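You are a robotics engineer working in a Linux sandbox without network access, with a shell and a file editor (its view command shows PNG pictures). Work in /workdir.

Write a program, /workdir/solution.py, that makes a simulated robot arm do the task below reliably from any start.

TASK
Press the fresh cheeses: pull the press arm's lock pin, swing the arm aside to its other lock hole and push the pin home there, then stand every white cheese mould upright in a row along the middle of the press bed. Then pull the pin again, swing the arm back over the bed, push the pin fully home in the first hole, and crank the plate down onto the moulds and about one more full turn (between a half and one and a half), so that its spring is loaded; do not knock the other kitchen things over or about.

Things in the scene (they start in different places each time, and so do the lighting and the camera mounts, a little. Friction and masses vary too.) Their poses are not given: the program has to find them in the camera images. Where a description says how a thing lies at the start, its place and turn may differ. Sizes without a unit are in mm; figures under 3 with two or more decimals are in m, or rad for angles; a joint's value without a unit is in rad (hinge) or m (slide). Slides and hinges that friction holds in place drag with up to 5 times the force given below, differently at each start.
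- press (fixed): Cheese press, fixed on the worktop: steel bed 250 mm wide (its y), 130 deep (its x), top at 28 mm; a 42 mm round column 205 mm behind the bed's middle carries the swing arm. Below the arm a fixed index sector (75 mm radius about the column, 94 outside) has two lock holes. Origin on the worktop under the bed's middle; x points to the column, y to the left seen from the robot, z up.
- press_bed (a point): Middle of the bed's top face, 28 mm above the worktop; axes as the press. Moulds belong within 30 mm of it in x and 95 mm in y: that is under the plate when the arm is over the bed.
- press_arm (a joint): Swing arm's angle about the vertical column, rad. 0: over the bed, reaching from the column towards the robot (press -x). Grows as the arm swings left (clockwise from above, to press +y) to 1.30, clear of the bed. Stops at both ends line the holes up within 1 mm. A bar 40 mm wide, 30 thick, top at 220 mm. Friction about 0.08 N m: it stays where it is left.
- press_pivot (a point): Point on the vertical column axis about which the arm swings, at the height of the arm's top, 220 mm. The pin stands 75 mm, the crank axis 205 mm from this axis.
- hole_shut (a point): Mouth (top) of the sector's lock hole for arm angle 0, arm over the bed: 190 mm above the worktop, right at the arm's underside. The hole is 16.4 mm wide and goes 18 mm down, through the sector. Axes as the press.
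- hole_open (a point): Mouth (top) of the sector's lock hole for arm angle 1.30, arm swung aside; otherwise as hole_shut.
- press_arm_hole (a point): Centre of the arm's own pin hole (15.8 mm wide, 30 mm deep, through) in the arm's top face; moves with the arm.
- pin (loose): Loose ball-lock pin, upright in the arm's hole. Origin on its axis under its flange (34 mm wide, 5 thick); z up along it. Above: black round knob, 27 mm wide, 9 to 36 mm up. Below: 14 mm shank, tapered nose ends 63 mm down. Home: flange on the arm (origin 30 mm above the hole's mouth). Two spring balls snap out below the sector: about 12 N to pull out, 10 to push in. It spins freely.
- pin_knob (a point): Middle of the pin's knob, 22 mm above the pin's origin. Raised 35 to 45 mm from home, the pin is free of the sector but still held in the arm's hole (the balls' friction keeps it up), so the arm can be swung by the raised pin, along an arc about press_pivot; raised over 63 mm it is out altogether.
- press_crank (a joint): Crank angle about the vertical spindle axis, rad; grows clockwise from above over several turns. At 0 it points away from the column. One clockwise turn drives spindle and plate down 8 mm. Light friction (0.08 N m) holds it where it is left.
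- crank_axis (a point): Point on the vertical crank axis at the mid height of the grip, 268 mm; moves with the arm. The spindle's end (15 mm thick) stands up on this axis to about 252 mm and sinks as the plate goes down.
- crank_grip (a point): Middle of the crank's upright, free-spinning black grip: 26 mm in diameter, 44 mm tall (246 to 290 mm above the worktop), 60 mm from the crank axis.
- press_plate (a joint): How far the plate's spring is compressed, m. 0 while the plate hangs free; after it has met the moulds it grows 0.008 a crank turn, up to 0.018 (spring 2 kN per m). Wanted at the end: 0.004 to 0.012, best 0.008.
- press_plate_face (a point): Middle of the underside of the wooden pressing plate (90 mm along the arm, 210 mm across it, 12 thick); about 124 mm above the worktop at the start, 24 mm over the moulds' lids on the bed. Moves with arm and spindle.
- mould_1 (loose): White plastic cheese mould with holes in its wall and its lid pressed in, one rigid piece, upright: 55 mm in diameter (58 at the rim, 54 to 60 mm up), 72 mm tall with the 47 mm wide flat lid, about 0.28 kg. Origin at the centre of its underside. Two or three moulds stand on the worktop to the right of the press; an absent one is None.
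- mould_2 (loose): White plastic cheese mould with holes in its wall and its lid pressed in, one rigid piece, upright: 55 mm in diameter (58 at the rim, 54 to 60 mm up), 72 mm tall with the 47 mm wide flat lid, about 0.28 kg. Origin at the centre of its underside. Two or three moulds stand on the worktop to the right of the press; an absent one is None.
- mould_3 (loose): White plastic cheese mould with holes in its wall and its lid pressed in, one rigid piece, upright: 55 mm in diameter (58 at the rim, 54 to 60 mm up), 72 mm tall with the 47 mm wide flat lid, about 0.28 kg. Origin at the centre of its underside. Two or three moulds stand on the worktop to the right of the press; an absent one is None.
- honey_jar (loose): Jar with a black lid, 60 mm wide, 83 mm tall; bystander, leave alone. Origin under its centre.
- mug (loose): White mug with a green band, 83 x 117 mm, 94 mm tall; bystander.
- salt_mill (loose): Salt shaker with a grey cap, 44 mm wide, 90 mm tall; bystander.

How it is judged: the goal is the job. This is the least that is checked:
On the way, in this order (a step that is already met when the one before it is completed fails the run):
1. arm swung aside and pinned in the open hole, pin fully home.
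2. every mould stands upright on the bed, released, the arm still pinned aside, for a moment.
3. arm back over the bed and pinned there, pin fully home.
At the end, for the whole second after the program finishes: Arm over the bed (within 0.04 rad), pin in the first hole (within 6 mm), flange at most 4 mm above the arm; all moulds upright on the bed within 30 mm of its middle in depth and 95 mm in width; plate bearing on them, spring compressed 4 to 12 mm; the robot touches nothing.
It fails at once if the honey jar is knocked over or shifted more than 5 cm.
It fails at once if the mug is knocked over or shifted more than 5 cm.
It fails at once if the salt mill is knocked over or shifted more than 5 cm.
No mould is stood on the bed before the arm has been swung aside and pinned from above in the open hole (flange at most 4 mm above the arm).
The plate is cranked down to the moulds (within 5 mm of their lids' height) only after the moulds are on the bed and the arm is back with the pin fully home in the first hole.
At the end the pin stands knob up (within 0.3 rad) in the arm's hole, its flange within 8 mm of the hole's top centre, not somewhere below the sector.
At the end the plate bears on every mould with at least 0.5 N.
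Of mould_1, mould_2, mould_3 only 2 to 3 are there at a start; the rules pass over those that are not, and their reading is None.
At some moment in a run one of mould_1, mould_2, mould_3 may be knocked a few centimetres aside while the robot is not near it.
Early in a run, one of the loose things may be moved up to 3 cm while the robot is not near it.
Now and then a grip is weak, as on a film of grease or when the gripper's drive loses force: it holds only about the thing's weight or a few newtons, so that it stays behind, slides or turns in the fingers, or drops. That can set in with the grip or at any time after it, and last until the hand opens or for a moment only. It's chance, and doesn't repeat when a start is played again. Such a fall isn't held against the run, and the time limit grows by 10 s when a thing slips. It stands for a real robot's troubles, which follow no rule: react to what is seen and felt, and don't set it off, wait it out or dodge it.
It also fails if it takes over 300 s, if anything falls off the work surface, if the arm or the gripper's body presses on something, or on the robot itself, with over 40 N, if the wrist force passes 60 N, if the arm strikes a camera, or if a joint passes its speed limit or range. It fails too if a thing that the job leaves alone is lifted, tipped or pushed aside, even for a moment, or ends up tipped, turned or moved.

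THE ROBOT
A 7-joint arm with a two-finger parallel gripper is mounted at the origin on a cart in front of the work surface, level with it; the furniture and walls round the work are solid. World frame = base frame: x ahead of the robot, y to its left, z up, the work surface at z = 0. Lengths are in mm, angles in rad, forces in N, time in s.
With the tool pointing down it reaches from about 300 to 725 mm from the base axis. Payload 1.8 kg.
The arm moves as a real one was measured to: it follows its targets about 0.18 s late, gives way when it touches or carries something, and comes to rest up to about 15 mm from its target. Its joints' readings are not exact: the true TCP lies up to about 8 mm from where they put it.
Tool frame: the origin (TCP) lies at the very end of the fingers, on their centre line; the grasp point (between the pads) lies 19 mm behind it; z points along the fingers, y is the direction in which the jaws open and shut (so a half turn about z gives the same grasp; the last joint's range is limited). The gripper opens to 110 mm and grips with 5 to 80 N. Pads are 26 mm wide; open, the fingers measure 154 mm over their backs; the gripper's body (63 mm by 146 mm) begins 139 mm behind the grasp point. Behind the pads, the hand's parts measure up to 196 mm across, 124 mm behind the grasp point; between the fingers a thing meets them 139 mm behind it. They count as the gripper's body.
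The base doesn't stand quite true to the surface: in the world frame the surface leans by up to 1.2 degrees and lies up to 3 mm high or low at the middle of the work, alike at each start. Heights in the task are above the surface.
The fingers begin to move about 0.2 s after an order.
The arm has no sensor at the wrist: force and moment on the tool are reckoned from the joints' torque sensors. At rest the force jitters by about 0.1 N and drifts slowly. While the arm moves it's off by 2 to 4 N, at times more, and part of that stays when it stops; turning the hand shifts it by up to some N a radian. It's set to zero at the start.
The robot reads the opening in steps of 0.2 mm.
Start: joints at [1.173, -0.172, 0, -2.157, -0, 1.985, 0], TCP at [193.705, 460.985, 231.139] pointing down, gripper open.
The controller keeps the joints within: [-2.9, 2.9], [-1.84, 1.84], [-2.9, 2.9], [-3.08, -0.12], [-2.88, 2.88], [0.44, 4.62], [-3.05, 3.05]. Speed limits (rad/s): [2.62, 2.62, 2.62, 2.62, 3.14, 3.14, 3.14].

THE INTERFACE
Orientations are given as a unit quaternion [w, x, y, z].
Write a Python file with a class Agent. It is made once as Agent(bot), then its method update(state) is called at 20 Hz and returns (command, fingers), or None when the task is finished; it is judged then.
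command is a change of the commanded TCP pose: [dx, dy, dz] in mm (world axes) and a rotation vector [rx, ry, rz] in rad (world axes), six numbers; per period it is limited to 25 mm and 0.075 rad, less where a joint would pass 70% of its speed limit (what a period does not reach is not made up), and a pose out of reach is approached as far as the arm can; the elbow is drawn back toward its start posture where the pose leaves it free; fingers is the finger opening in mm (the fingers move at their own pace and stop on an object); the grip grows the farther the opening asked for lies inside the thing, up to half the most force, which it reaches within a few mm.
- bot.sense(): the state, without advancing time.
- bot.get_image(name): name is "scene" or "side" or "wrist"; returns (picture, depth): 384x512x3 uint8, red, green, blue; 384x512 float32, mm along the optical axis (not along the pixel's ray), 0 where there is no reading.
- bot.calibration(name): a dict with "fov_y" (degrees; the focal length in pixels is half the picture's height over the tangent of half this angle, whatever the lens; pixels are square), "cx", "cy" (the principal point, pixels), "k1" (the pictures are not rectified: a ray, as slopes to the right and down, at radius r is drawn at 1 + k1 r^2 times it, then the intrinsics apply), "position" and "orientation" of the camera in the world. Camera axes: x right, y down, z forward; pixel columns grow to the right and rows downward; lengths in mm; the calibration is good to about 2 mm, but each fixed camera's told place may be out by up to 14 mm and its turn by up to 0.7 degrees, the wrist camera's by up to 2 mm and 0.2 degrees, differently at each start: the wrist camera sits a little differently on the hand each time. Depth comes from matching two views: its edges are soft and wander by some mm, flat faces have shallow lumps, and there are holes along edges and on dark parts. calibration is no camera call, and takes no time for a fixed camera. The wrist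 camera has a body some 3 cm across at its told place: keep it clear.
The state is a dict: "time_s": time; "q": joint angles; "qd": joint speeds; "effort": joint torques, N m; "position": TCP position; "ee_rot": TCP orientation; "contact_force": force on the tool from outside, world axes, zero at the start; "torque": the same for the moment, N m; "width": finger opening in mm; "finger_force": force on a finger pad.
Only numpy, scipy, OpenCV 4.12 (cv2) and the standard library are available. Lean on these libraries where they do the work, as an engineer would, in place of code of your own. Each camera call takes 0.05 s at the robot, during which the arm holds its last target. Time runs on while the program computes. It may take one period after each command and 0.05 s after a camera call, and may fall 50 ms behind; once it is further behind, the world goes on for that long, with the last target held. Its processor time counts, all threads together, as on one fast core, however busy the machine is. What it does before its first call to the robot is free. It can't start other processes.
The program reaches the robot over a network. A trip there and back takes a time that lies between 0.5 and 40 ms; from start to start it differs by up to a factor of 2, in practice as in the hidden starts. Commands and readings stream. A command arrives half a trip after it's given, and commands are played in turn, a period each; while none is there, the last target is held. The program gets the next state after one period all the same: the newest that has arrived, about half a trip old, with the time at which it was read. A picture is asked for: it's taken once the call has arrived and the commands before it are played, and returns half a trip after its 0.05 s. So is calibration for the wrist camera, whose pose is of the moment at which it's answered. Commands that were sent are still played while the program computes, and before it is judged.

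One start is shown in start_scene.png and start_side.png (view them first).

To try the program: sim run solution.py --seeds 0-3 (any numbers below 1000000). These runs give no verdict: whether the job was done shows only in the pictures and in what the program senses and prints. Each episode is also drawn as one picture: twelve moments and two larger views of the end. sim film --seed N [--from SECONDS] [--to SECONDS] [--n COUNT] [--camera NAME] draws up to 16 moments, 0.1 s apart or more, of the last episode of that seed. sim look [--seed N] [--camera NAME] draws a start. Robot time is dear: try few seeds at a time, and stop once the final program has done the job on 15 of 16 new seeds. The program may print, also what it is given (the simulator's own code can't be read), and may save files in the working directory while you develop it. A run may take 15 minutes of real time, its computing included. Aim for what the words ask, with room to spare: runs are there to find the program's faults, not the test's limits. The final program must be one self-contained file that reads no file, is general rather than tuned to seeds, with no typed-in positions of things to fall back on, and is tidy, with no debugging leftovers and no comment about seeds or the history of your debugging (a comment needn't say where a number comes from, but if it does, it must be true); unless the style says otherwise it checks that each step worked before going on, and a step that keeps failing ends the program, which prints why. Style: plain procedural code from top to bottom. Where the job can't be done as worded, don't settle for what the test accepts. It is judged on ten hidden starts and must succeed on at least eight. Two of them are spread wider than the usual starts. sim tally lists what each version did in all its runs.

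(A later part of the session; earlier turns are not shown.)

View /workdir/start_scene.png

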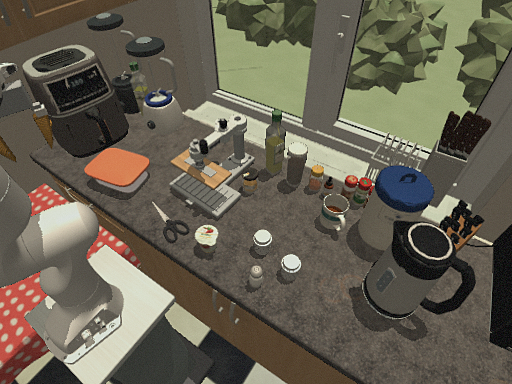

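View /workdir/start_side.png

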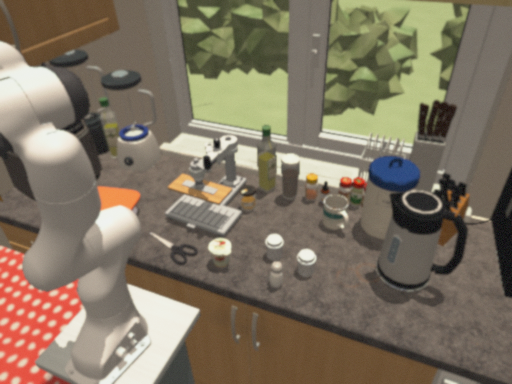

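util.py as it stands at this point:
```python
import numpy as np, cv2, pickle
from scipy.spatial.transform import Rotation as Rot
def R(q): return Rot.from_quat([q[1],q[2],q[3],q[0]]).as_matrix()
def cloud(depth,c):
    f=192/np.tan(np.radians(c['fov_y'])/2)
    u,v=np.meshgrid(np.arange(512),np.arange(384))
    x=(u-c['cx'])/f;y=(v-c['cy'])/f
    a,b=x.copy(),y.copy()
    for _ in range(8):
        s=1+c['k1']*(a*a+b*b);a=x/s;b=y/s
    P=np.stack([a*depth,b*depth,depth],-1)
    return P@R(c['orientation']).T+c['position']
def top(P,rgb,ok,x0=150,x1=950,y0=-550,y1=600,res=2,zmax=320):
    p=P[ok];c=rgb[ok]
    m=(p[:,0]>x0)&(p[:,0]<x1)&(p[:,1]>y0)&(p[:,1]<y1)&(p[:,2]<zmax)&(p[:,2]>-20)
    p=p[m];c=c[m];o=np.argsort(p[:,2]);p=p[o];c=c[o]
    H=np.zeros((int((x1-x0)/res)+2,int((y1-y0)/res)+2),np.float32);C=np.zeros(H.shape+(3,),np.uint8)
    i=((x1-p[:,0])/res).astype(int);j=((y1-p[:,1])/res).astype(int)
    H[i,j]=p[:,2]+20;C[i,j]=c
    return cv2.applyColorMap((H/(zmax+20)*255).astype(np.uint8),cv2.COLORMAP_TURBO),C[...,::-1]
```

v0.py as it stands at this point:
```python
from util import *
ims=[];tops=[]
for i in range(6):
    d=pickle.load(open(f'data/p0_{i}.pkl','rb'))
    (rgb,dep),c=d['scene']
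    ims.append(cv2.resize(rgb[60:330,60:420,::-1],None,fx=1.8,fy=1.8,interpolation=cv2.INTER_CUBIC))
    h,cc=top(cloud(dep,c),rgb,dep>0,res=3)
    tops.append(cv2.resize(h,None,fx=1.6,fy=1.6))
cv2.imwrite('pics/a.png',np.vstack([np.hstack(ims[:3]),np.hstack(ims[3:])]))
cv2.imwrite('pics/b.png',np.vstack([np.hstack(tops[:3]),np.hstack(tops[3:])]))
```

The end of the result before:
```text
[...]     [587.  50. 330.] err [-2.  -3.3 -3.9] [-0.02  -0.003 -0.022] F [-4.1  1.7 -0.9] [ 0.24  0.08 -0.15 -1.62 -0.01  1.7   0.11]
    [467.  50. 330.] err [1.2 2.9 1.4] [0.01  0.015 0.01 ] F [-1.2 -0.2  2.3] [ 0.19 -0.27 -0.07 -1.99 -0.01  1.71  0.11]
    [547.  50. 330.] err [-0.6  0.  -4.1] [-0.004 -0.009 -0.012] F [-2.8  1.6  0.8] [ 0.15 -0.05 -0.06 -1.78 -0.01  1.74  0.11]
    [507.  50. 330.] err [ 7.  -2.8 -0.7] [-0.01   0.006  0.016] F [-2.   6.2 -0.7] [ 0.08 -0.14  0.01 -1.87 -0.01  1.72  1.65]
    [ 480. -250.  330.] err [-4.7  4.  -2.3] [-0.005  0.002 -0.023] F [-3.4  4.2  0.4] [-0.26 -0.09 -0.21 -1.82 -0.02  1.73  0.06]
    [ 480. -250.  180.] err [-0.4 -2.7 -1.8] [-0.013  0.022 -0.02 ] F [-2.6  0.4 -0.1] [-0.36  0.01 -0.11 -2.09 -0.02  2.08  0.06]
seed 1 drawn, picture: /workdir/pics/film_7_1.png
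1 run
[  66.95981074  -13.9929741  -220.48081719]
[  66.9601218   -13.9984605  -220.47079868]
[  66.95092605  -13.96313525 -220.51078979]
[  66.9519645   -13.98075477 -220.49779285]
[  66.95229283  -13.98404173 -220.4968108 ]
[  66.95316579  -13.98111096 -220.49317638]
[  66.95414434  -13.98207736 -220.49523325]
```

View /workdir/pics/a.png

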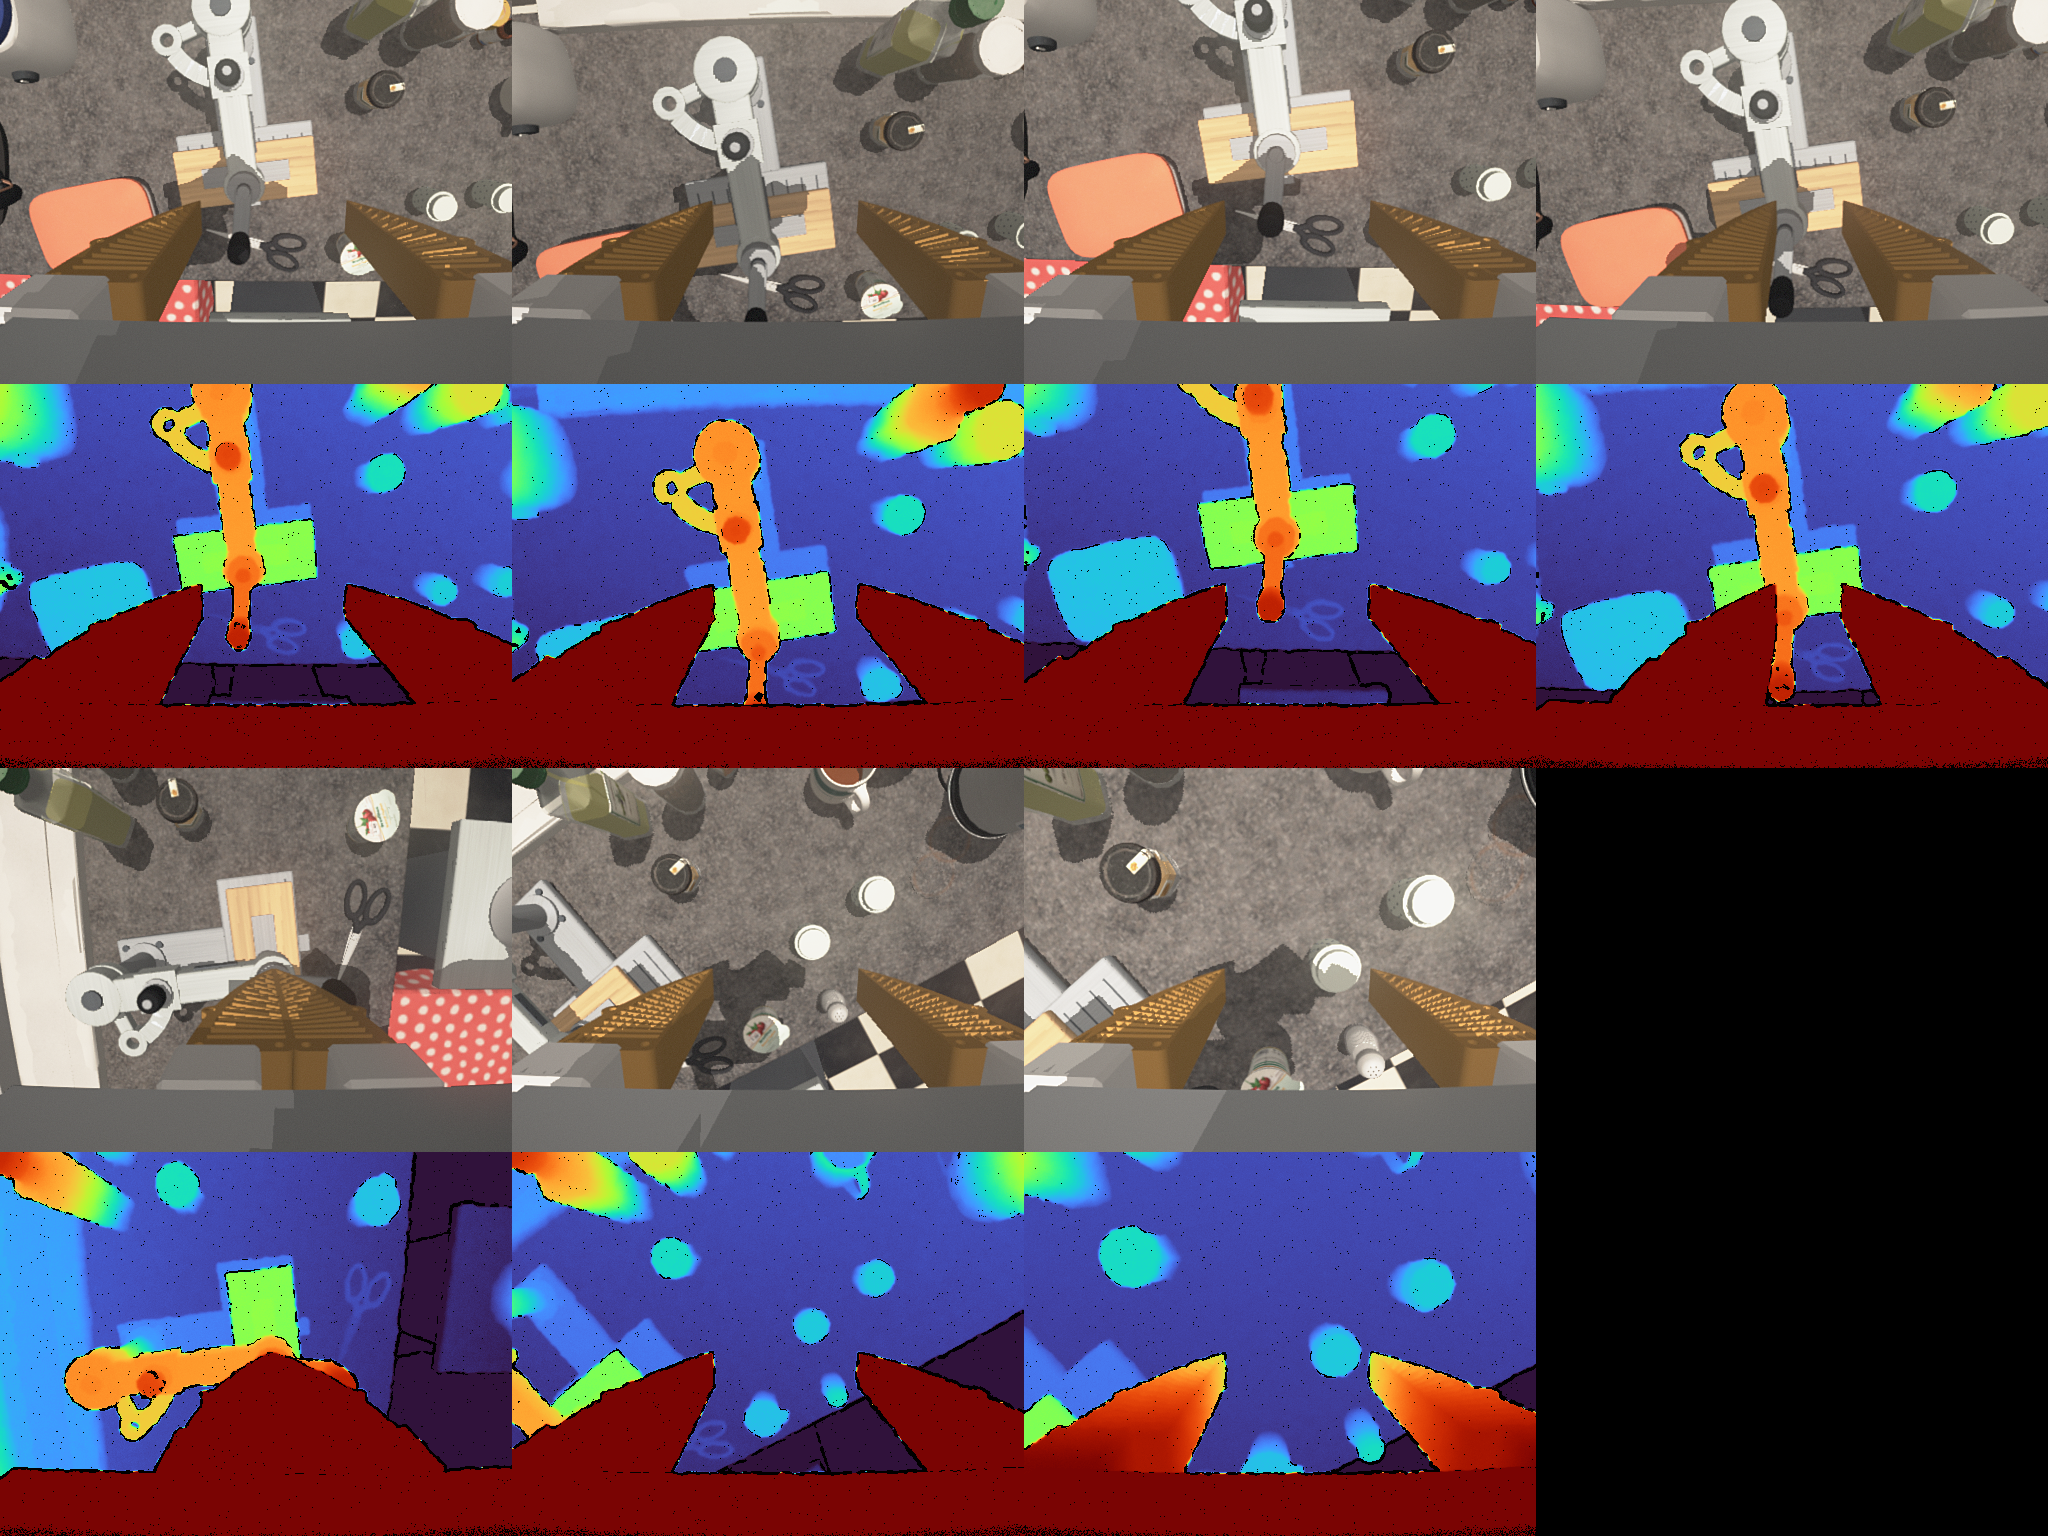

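```bash
cd /workdir; cat > v2.py <<'E'
from util import *
np.set_printoptions(precision=3,suppress=True,linewidth=200)
log,shots=pickle.load(open('data/p1_0.pkl','rb'))
def plane(P,ok):
    p=P[ok&(abs(P[...,2])<25)&(P[...,0]>280)&(P[...,0]<760)][::5]
    A=np.c_[p[:,0]-500,p[:,1],np.ones(len(p))]; m=np.ones(len(p),bool)
    for t in (8,5,3,2.5,2.5):
        k=np.linalg.lstsq(A[m],p[m,2],rcond=None)[0]; m=abs(A@k-p[:,2])<t
    return k,(A@k-p[:,2])[m].std()
ims=[]
for n,(rgb,dep),c,st in shots:
    P=cloud(dep,c); k,s=plane(P,dep>0); print(n,st['position'],k*[1000,1000,1],s)
    nrm=np.array([-k[0],-k[1],1]);nrm/=np.linalg.norm(nrm)
    Rl=Rot.align_vectors([[0,0,1]],[nrm])[0].as_matrix()
    Q=(P-[500,0,k[2]])@Rl.T+[500,0,0]
    z=Q[...,2]; ok=(dep>0)
    if n=='wrist':
        h,e=np.histogram(z[ok&(abs(Q[...,1]-60)<130)&(Q[...,0]>380)&(Q[...,0]<740)],np.arange(10,300,1.))
        print([(int(e[i]),h[i]) for i in range(1,len(h)-1) if h[i]>=h[i-1] and h[i]>h[i+1] and h[i]>40].__repr__().replace('np.int64',''))
        for lo,hi in((250,262),(284,296)):
            m=ok&(z>lo)&(z<hi)&(abs(Q[...,1]-60)<130)&(dep>235)
            nn,lab=cv2.connectedComponents(m.astype(np.uint8))
            for i in range(1,nn):
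                if (lab==i).sum()>60: print('   ',lo,Q[lab==i].mean(0),(lab==i).sum())
        if len(ims)<4:
            zz=np.clip((z-170)/130*255,0,255).astype(np.uint8); hh=cv2.applyColorMap(zz,cv2.COLORMAP_TURBO); hh[~ok]=0
            ims.append(np.vstack([cv2.resize(a[0:320,140:340],None,fx=2.4,fy=2.4,interpolation=cv2.INTER_NEAREST) for a in (rgb[...,::-1],hh)]))
cv2.imwrite('pics/a.png',np.hstack(ims))
for st,p,Rc in log[30:130:3]: print(round(st['time_s'],2),p,st['position']-p,st['contact_force'])
E
python3 v2.py
```

View /workdir/pics/a.png

View /workdir/pics/film_7_1.png

```text
scene [193.914 461.344 231.974] [19.039  7.213  0.922] 1.290058386903077
side [193.914 461.344 231.974] [13.355 -2.015 -8.495] 1.3526851256747479
wrist [512.623  44.522 366.774] [27.424 -9.55   2.686] 1.0207722775301602
[(15, (41)), (23, (46)), (28, (598)), (32, (50)), (37, (42)), (135, (1572)), (139, (405)), (183, (42)), (189, (491)), (219, (1730)), (224, (200)), (238, (206)), (242, (237)), (252, (75)), (256, (141)), (288, (116))]
    250 [640.778  84.386 256.101] 484
    250 [513.754  68.779 251.814] 127
    284 [455.246  72.116 287.899] 292
wrist [585.335  46.195 326.055] [27.638 -9.553  1.83 ] 0.982248042721626
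[(28, (1045)), (136, (1331)), (139, (479)), (189, (600)), (211, (44)), (219, (2334)), (224, (249)), (238, (268)), (242, (224)), (252, (63)), (256, (164))]
    250 [641.901  85.228 256.089] 512
    250 [512.787  68.188 251.868] 120
wrist [468.504  52.441 331.445] [27.315 -8.885  3.202] 0.9898351749567198
[(12, (42)), (19, (41)), (22, (50)), (28, (527)), (136, (2138)), (139, (449)), (189, (391)), (219, (1445)), (225, (110)), (238, (276)), (242, (315)), (252, (103)), (256, (176)), (288, (179))]
    250 [639.357  85.506 255.915] 655
    250 [512.611  69.506 251.937] 148
    284 [454.98   72.829 288.018] 440
wrist [546.655  49.559 325.895] [27.591 -9.132  2.324] 0.9805115182823335
[(28, (898)), (32, (48)), (36, (44)), (136, (1420)), (139, (351)), (189, (583)), (219, (2452)), (224, (262)), (238, (174)), (242, (258)), (251, (76)), (256, (193)), (288, (144))]
    250 [641.282  85.424 256.062] 566
    250 [513.806  69.079 252.133] 144
    250 [462.911  71.959 256.228] 86
    284 [455.798  72.686 287.753] 364
wrist [514.264  46.746 329.295] [31.303 -9.045  2.531] 0.9907040161381846
[(13, (41)), (18, (45)), (21, (44)), (28, (1054)), (38, (89)), (136, (1383)), (139, (367)), (185, (57)), (189, (456)), (206, (53)), (211, (83)), (219, (1858)), (224, (193)), (256, (110)), (288, (68))]
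    250 [642.199  83.793 255.764] 397
    284 [454.166  66.226 288.083] 179
scene [514.264  46.746 329.295] [19.335  7.273  0.923] 1.3000123171337685
side [514.264  46.746 329.295] [13.309 -2.075 -8.401] 1.3720409886276888
wrist [ 475.254 -245.995  327.7  ] [ 19.926 -15.18   -1.084] 0.9882753866282646
[(12, (47)), (17, (56)), (20, (64)), (28, (1661)), (37, (132)), (135, (722)), (206, (46)), (208, (57)), (211, (62)), (219, (360))]
wrist [ 479.593 -252.697  178.183] [ 21.109 -13.538  -0.69 ] 0.8310565258706529
[(14, (48)), (16, (49)), (20, (66)), (28, (1975)), (136, (475))]
1.62 [261.805 396.773 378.893] [-17.561  28.162  -0.957] [ 0.517  3.368 -0.267]
1.77 [277.708 375.16  378.339] [-16.931  35.944  -0.1  ] [-0.747  1.485 -1.484]
1.92 [295.837 350.521 377.708] [-16.721  40.348   1.032] [-0.233  0.439  1.067]
2.07 [315.716 323.504 377.016] [-17.481  42.502   2.19 ] [-1.027 -0.697 -2.194]
2.22 [336.866 294.759 376.28 ] [-18.487  43.554   2.891] [0.274 0.795 0.88 ]
2.37 [358.812 264.932 375.516] [-19.391  43.619   2.943] [-0.815  1.162 -0.983]
2.52 [381.076 234.674 374.741] [-20.139  42.823   2.621] [-1.11   1.14   0.252]
2.67 [403.18  204.631 373.972] [-20.845  41.261   2.229] [-1.655  0.526 -0.701]
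2.82 [424.649 175.453 373.225] [-23.204  38.265   1.966] [-0.977  1.086 -1.061]
2.97 [445.004 147.788 372.516] [-27.213  34.429   1.544] [-2.163  1.198  1.02 ]
3.12 [463.77  122.285 371.863] [-29.946  31.284  -0.621] [-0.097  1.561 -0.513]
3.27 [480.467  99.591 371.282] [-29.853  27.714  -2.657] [-3.632  0.398  0.527]
3.42 [494.621  80.355 370.789] [-27.152  22.98   -3.5  ] [-1.722  2.426 -0.244]
3.57 [505.753  65.226 370.402] [-23.245  16.833  -3.875] [-1.774  1.005 -0.027]
3.72 [513.386  54.851 370.136] [-18.52    9.592  -4.068] [-2.465  1.821 -1.364]
3.87 [517.044  49.88  370.009] [-12.78    1.623  -4.233] [-3.237  1.509  0.208]
4.02 [517.297  49.536 370.   ] [-7.197 -5.081 -4.473] [-3.517  1.622  0.017]
4.17 [517.297  49.536 370.   ] [-4.942 -6.468 -4.346] [-3.11   2.423 -1.646]
4.32 [517.297  49.536 370.   ] [-4.546 -5.367 -3.829] [-3.384  2.211 -1.275]
4.47 [517.297  49.536 370.   ] [-4.606 -4.789 -3.418] [-4.443  1.582 -2.29 ]
4.62 [517.297  49.536 370.   ] [-4.637 -4.88  -3.225] [-4.424  1.207 -2.144]
4.77 [517.297  49.536 370.   ] [-4.654 -5.01  -3.196] [-4.405  1.846 -1.849]
4.92 [517.297  49.536 370.   ] [-4.674 -5.014 -3.226] [-4.148  1.355 -1.49 ]
5.14 [528.234  49.536 363.75 ] [-15.554  -4.987   2.854] [-3.774  1.589 -0.261]
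5.29 [552.297  49.536 350.   ] [-35.132  -4.701  14.004] [-4.589  1.074  0.934]
5.44 [576.359  49.536 336.25 ] [-41.947  -3.961  18.027] [-4.506 -0.403  2.065]
5.59 [587.297  49.536 330.   ] [-29.512  -3.524   8.275] [-4.937  1.792  0.251]
5.74 [587.297  49.536 330.   ] [-12.447  -3.883  -5.607] [-2.06   0.656  1.215]
5.89 [587.297  49.536 330.   ] [-5.986 -4.233 -9.198] [-3.26   1.17  -0.787]
6.04 [587.297  49.536 330.   ] [-3.375 -4.016 -5.902] [-3.093  0.781  0.221]
6.19 [587.297  49.536 330.   ] [-2.038 -3.823 -3.94 ] [-4.222  1.232 -0.995]
6.34 [587.297  49.536 330.   ] [-1.938 -3.637 -3.838] [-5.18   1.689 -0.914]
6.49 [587.297  49.536 330.   ] [-1.953 -3.446 -3.905] [-4.638  1.422 -0.993]
6.72 [585.548  49.536 330.   ] [-0.221 -3.237 -3.99 ] [-4.206  1.824 -0.636]
```

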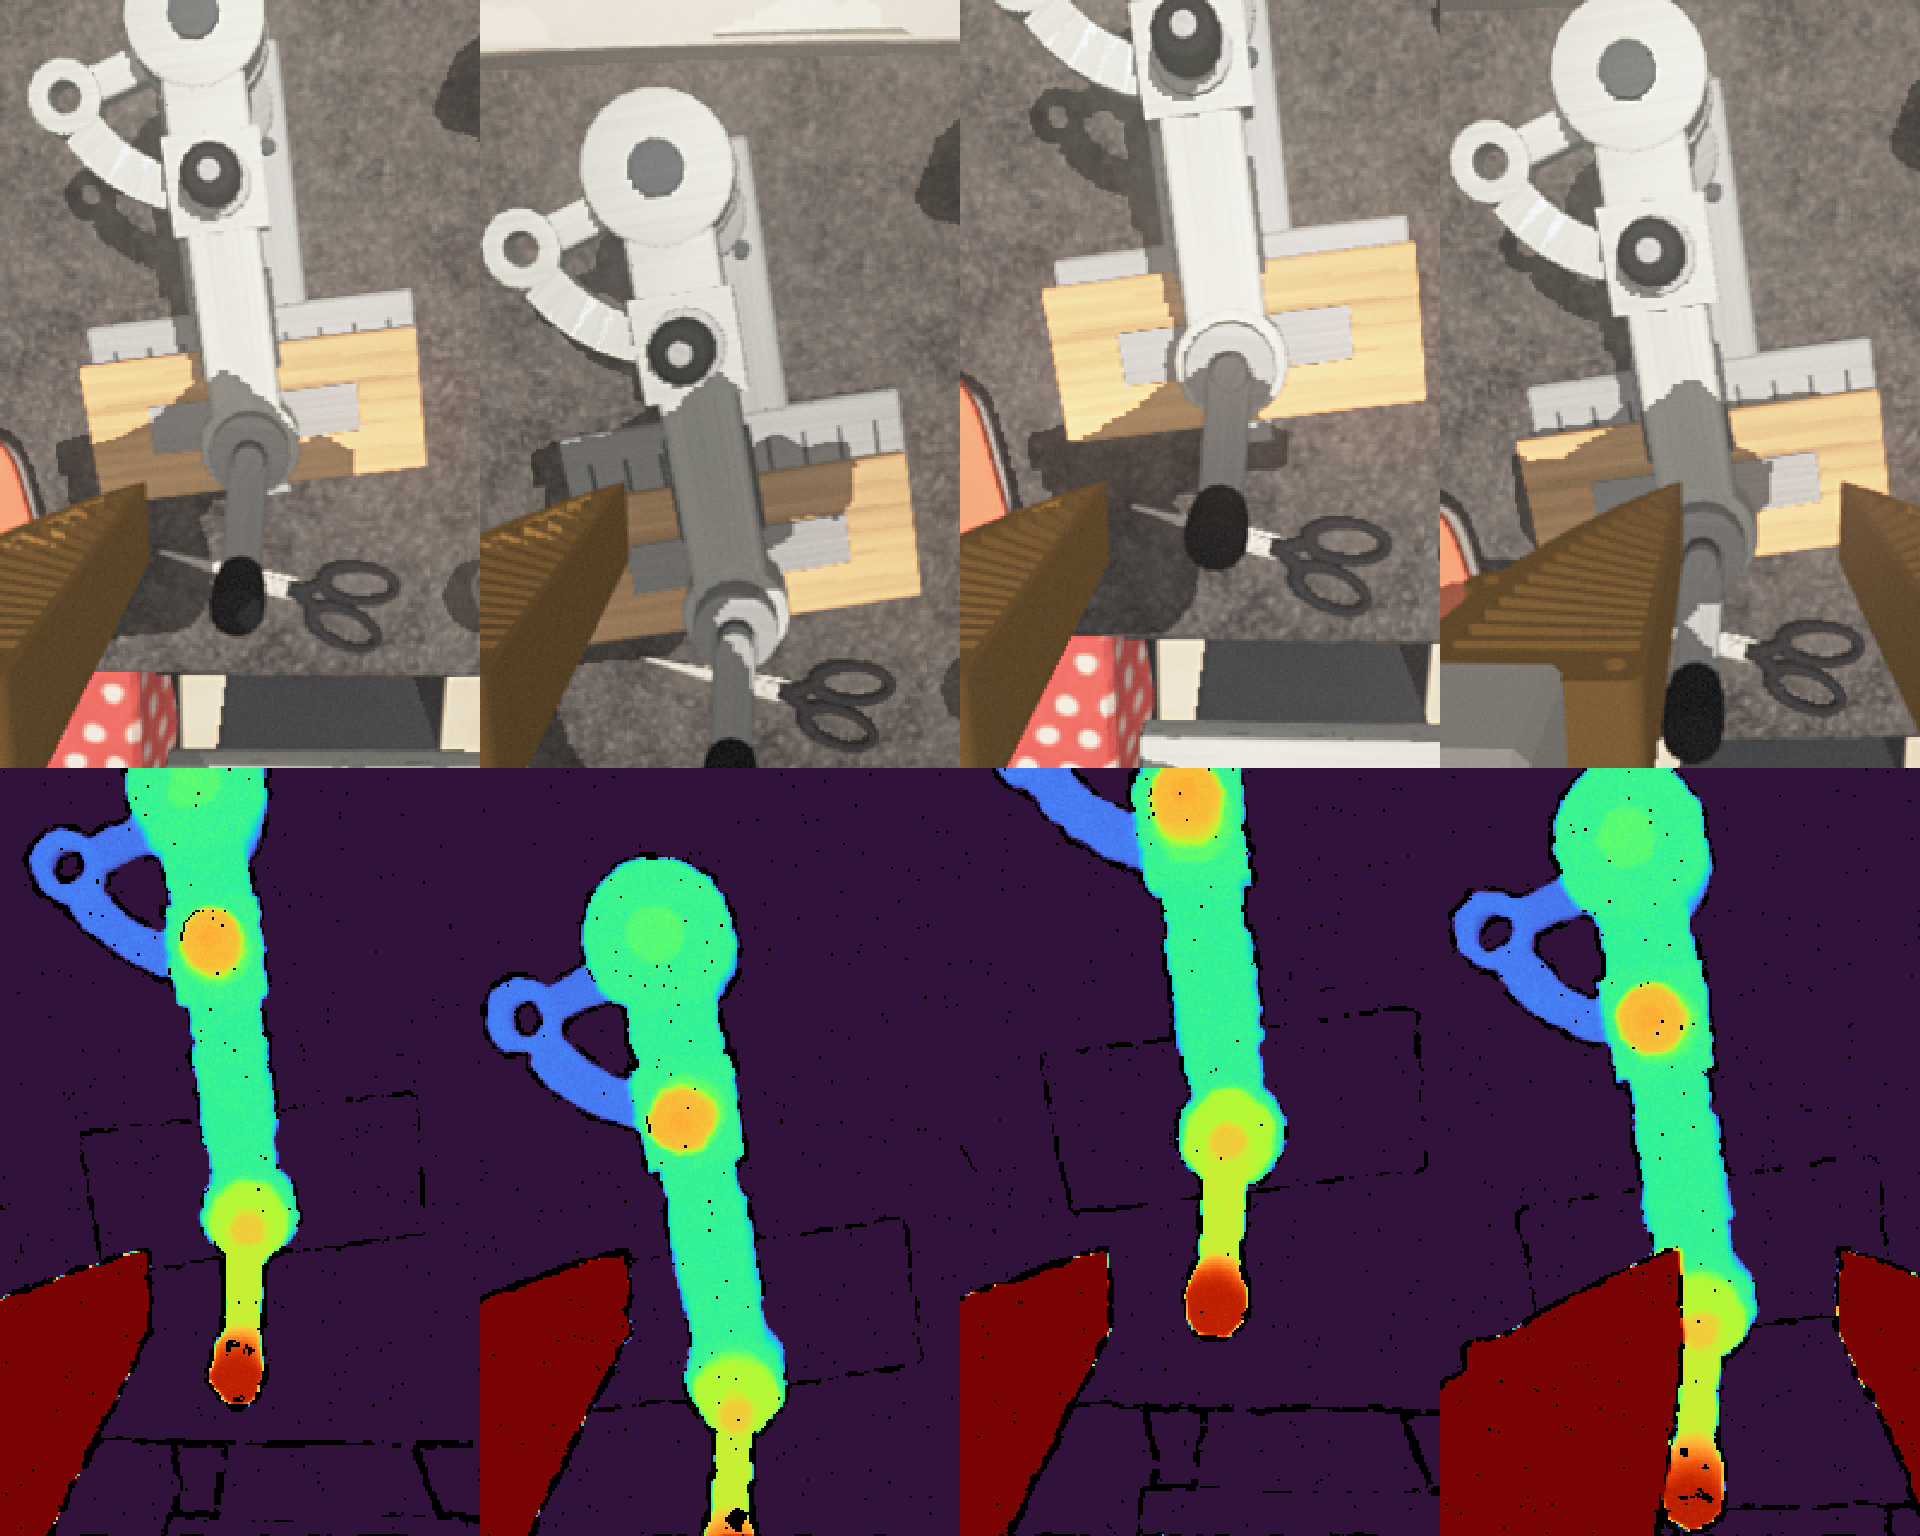

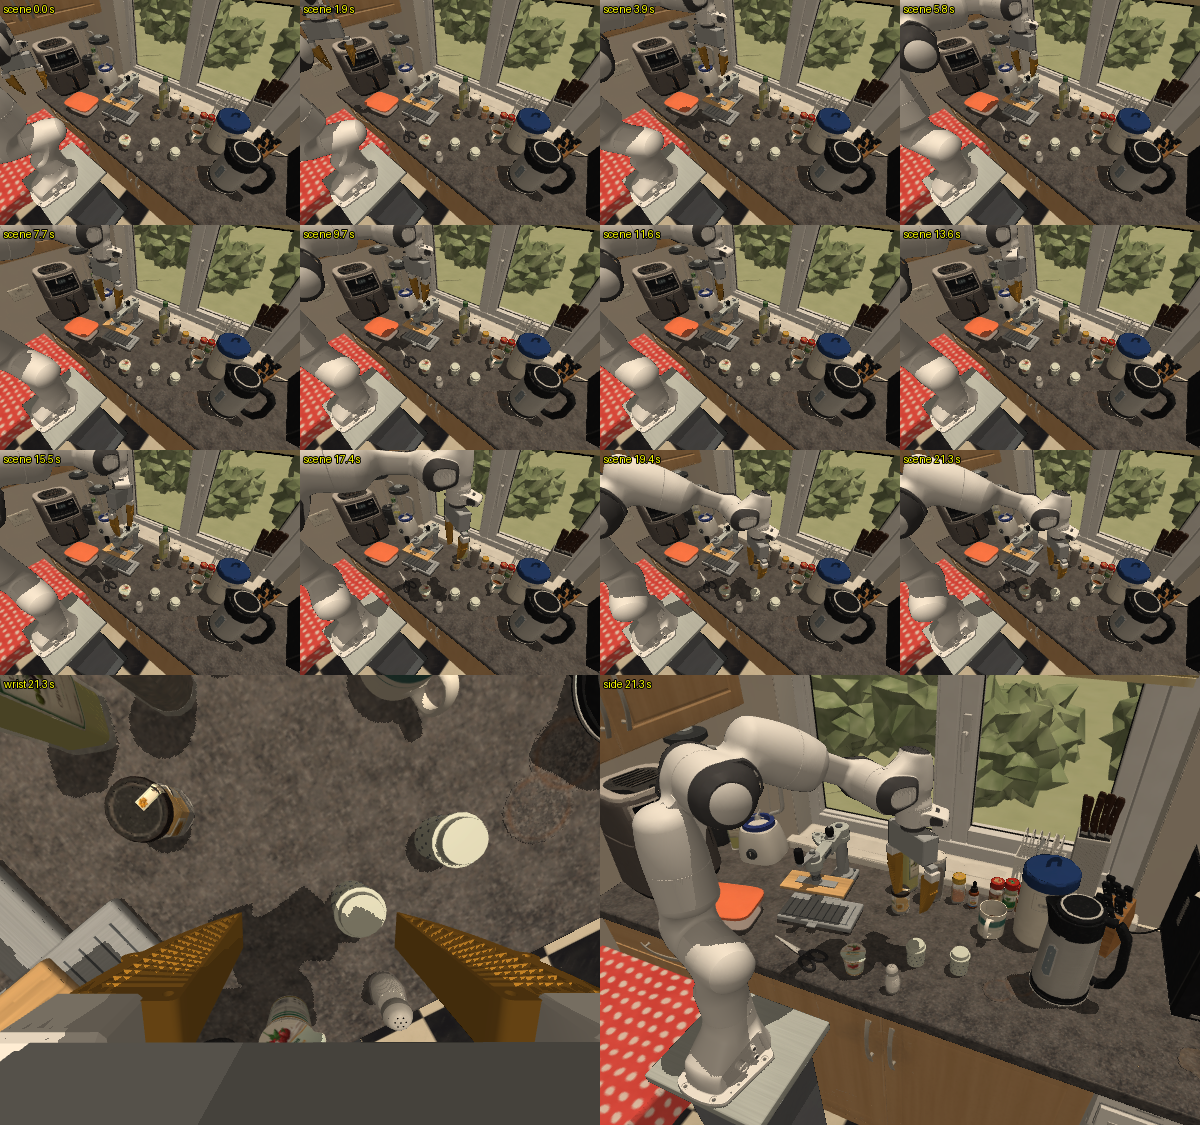

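```bash
cd /workdir; cat > v3.py <<'E'
from util import *
from scipy import ndimage
np.set_printoptions(precision=1,suppress=True,linewidth=200)
def lev(dep,c):
    P=cloud(dep,c)
    ok=dep>0
    p=P[ok&(abs(P[...,2])<30)&(P[...,0]>280)&(P[...,0]<760)][::5]
    A=np.c_[p[:,0]-500,p[:,1],np.ones(len(p))]; m=np.ones(len(p),bool)
    for t in (8,5,3,2.5,2.5):
        k=np.linalg.lstsq(A[m],p[m,2],rcond=None)[0]; m=abs(A@k-p[:,2])<t
    nrm=np.array([-k[0],-k[1],1]);nrm/=np.linalg.norm(nrm)
    Rl=Rot.align_vectors([[0,0,1]],[nrm])[0].as_matrix()
    return (P-[500,0,k[2]])@Rl.T+[500,0,0],k
def rep(n,rgb,dep,c):
    Q,k=lev(dep,c); z=Q[...,2]; print(n,k*[1000,1000,1])
    m=(dep>150)&(z>64)&(z<130)&(Q[...,1]<-50)&(Q[...,1]>-520)&(Q[...,0]>250)&(Q[...,0]<700)
    lab,nn=ndimage.label(m)
    for i in range(1,nn+1):
        p=Q[lab==i]; 
        if len(p)<30: continue
        t=np.percentile(p[:,2],90); s=p[:,2]>t-6
        (x,y),(a,b),_=cv2.minAreaRect(p[s,:2].astype(np.float32))
        col=rgb[lab==i][s].astype(float); sat=1-col.min(1)/np.maximum(col.max(1),1)
        print('   ',np.array([x,y,t,np.median(p[s,2]),a,b]),s.sum(),np.median(col,0),np.round(np.percentile(sat,[50,90]),2))
for i in range(3):
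    d=pickle.load(open(f'data/p0_{i}.pkl','rb'))
    for n in ('scene','side'):
        (rgb,dep),c=d[n]; rep(n,rgb,dep,c)
log,shots=pickle.load(open('data/p1_0.pkl','rb'))
for n,(rgb,dep),c,st in shots[-2:]: rep(n,rgb,dep,c)
# hand shape
for n,(rgb,dep),c,st in (shots[2],shots[5]):
    T=(cloud(dep,c)-st['position'])@R(st['ee_rot']); T=T[(dep>0)&(T[...,2]<10)]
    print('width',st['width'])
    for z in range(0,-170,-12):
        s=T[(T[:,2]<z+6)&(T[:,2]>z-6)]
        if len(s)>20: print(z,len(s),'x',np.percentile(s[:,0],[1,99]),'|y|',np.percentile(abs(s[:,1]),[1,99]))
E
python3 v3.py
```

```text
scene [18.8  7.3  0.9]
    [ 636.5 -148.    83.7   82.1   50.2   44.9] 122 [62. 60. 53.] [0.2 0.3]
    [ 648.1 -447.8   86.4   84.1   94.    78.8] 145 [125. 119. 103.] [0.2 0.2]
    [ 678.6 -513.5  124.4  125.5   32.2    1.8] 8 [97.5 93.5 81.5] [0.2 0.2]
    [ 338.2 -131.6   72.2   70.4   61.4   62.6] 297 [219. 217. 185.] [0.1 0.4]
    [ 436.2 -282.1   73.1   71.3   42.1   44.3] 167 [223. 222. 196.] [0.1 0.1]
    [ 455.  -407.4   72.6   70.2   42.6   42.6] 169 [223. 223. 197.] [0.1 0.1]
    [ 317.3 -262.9   89.2   86.9   21.2   26.8] 65 [190. 182. 164.] [0.1 0.1]
side [13.7 -1.8 -8.3]
    [ 629.5 -160.7   82.6   80.3   40.9   51.3] 78 [77. 71. 64.] [0.2 0.3]
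    [ 641.  -458.1   83.7   81.3  106.4   64. ] 115 [167. 155. 137.] [0.2 0.2]
    [ 428.1 -292.7   74.1   71.    45.    38.6] 93 [239. 237. 222.] [0.1 0.1]
    [ 333.  -147.3   71.8   69.2   62.5   55.3] 182 [234. 233. 209.] [0.1 0.3]
    [ 446.7 -415.5   74.9   72.2   34.    39.7] 82 [239. 238. 222.] [0.1 0.1]
    [ 306.7 -271.9   84.2   81.8   23.2   22. ] 41 [204. 192. 178.] [0.1 0.1]
scene [17.1 11.8 -0.1]
    [ 620.  -125.7   83.6   82.1   51.3   49.5] 127 [64. 62. 56.] [0.1 0.2]
    [ 608.7 -254.7   74.3   72.2   39.7   36.8] 82 [233.  232.  224.5] [0. 0.]
    [ 607.6 -423.9   85.9   83.9  101.9   77.8] 144 [122. 118. 108.] [0.1 0.1]
    [ 653.9 -509.9  122.3  122.7   37.2    3.3] 18 [137.5 133.5 121.5] [0.1 0.1]
    [ 329.3 -120.4   71.8   69.7   62.7   64.3] 306 [227. 229. 213.] [0.1 0.3]
    [ 501.4 -427.2   74.3   72.6   39.7   44.4] 150 [233. 233. 224.] [0.  0.1]
    [ 358.  -319.4   73.2   71.1   40.5   40.3] 163 [236. 236. 228.] [0. 0.]
    [ 269.1 -237.7   89.3   87.9   23.1   20.4] 51 [178. 174. 163.] [0.1 0.1]
side [25.2  7.1 10.4]
    [ 628.2 -125.5   83.3   81.4   49.1   42.5] 78 [73. 69. 65.] [0.1 0.3]
    [ 666.4 -504.8  123.8  125.9   50.     5.1] 16 [174.  166.5 152. ] [0.1 0.1]
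    [ 615.  -251.4   69.8   66.7   35.5   35.8] 53 [240. 239. 234.] [0.  0.1]
    [ 627.7 -420.6   82.9   81.   101.6   69.7] 124 [161.  154.5 142.5] [0.1 0.1]
    [ 515.5 -422.8   75.2   72.4   42.7   35.1] 85 [243. 242. 239.] [0. 0.]
    [ 343.8 -122.4   72.4   69.7   62.9   55.9] 191 [231. 233. 218.] [0.1 0.3]
    [ 376.2 -318.5   73.6   71.5   38.9   39.2] 108 [243. 242. 239.] [0. 0.]
    [ 285.8 -240.5   85.8   83.7   26.8   22. ] 42 [190.  185.  177.5] [0.1 0.1]
scene [17.6 -4.6 -0.9]
    [657.1 -90.5  84.   82.3  46.   45.3] 102 [62. 60. 56.] [0.1 0.2]
    [ 600.9 -151.1   73.5   71.4   43.4   38.3] 88 [225. 226. 215.] [0.  0.1]
    [ 588.3 -419.3   85.    83.1  102.9   77.8] 173 [107. 105.  97.] [0.1 0.1]
    [ 661.3 -515.2  122.5  126.    21.5    1.3] 9 [100.  98.  90.] [0.1 0.1]
    [ 515.6 -292.5   72.3   70.4   40.9   36.5] 111 [224. 225. 215.] [0.1 0.1]
    [ 334.1 -132.    72.5   70.5   63.9   61.5] 293 [211. 215. 194.] [0.1 0.4]
    [ 364.5 -292.    87.9   86.1   21.7   25.5] 59 [177. 176. 166.] [0.1 0.1]
side [ 20.6 -10.8  -2. ]
    [ 662.2 -103.7   77.7   75.5   41.6   46.9] 71 [74. 70. 63.] [0.1 0.3]
    [496.8 -81.6 128.3 127.   31.2  90.5] 22 [229.  188.5 127. ] [0.4 0.5]
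    [ 605.  -157.1   69.6   67.    37.1   33.4] 49 [240. 238. 230.] [0.  0.1]
    [ 596.1 -426.4   81.1   78.8   95.5   67.9] 132 [141.  133.5 123. ] [0.1 0.1]
    [ 524.5 -296.    74.    70.9   38.1   34.1] 65 [244. 242. 237.] [0. 0.]
    [ 338.7 -140.8   71.2   68.8   63.2   55.9] 200 [231. 233. 217.] [0.1 0.2]
    [ 370.1 -299.4   88.8   87.5   18.7   18. ] 30 [216.  211.5 203.5] [0.1 0.1]
wrist [ 20.  -15.2  -1.1]
    [ 619.8 -439.    90.    87.7   76.5   41.8] 261 [170. 158. 142.] [0.1 0.2]
    [ 638.8 -159.2   83.4   82.2   56.5   55.6] 1141 [84. 80. 74.] [0.1 0.2]
    [ 455.3 -418.6   73.    71.8   45.3   46.4] 694 [245. 244. 238.] [0. 0.]
    [ 439.  -293.2   73.1   71.9   45.2   46.1] 663 [245. 244. 238.] [0.  0.1]
    [ 317.6 -272.4   88.7   87.    25.7   25.1] 189 [223. 217. 204.] [0.1 0.1]
    [ 338.1 -146.1   71.4   70.2   62.3   65.3] 1047 [160. 153. 138.] [0.1 0.3]
wrist [ 21.2 -13.6  -0.7]
    [ 581.4 -452.3   78.3   76.4   11.4    5.4] 58 [216.  205.  189.5] [0.1 0.1]
    [ 638.5 -155.3   83.4   82.3   58.3   58.7] 2686 [91. 86. 80.] [0.1 0.2]
    [ 455.5 -415.6   73.    72.    45.8   45.7] 1429 [247. 247. 245.] [0. 0.]
    [ 437.7 -289.7   73.1   72.1   47.4   47.5] 1365 [183. 180. 164.] [0.1 0.1]
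    [ 318.2 -271.4   88.8   87.7   25.    24.1] 346 [240.  235.5 227. ] [0.1 0.1]
    [ 357.7 -160.1   71.6   70.2   76.1   34.5] 849 [185. 181. 165.] [0.1 0.5]
width 110.048
0 124 x [-90.1  11.1] |y| [  6.5 119.9]
-12 415 x [-65.9  12. ] |y| [ 53.9 101.2]
-24 555 x [-33.1  12.2] |y| [54.1 99. ]
-36 766 x [-25.8  12.3] |y| [ 54.  104.8]
-48 983 x [-23.7  12.9] |y| [53.8 93.2]
-60 1268 x [-17.2  12.6] |y| [54.  95.5]
-72 1692 x [-20.9  12.7] |y| [ 54.  100.7]
-84 2300 x [-16.1  12.9] |y| [53.7 95.8]
-96 2836 x [-13.6  12.9] |y| [53.9 97.3]
-108 3642 x [-11.7  12.9] |y| [53.8 93.7]
-120 5730 x [-5.4 14.3] |y| [53.9 93.6]
-132 3199 x [ 0.8 14.7] |y| [37.4 94.8]
-144 1801 x [ 8.9 15.7] |y| [13.3 93. ]
-156 1558 x [16.7 24.3] |y| [ 0.7 74.8]
-168 20621 x [23.  25.1] |y| [ 0.5 67.2]
width 50.008
0 88 x [-70.8  11.8] |y| [ 23.8 124.1]
-12 247 x [-61.1  12.2] |y| [23.2 98.4]
-24 368 x [-58.2  12.1] |y| [ 23.1 102.7]
-36 569 x [-27.9  12. ] |y| [23.4 87.3]
-48 704 x [-24.   12.3] |y| [23.7 75. ]
-60 968 x [-24.1  12.6] |y| [23.9 76. ]
-72 1349 x [-19.6  12.9] |y| [24.1 71.1]
-84 1873 x [-16.5  12.9] |y| [24.3 67.9]
-96 2291 x [-12.1  12.9] |y| [24.2 66.7]
-108 3054 x [-9.9 13. ] |y| [24.1 66.3]
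-120 5691 x [-3.6 14.6] |y| [24.3 65.2]
-132 4200 x [ 1.7 14.8] |y| [28.2 68.1]
-144 3315 x [ 9.5 16. ] |y| [13.  66.7]
-156 1693 x [16.5 24.3] |y| [ 0.6 72.1]
-168 20565 x [23.  25.1] |y| [ 0.5 67.1]
```

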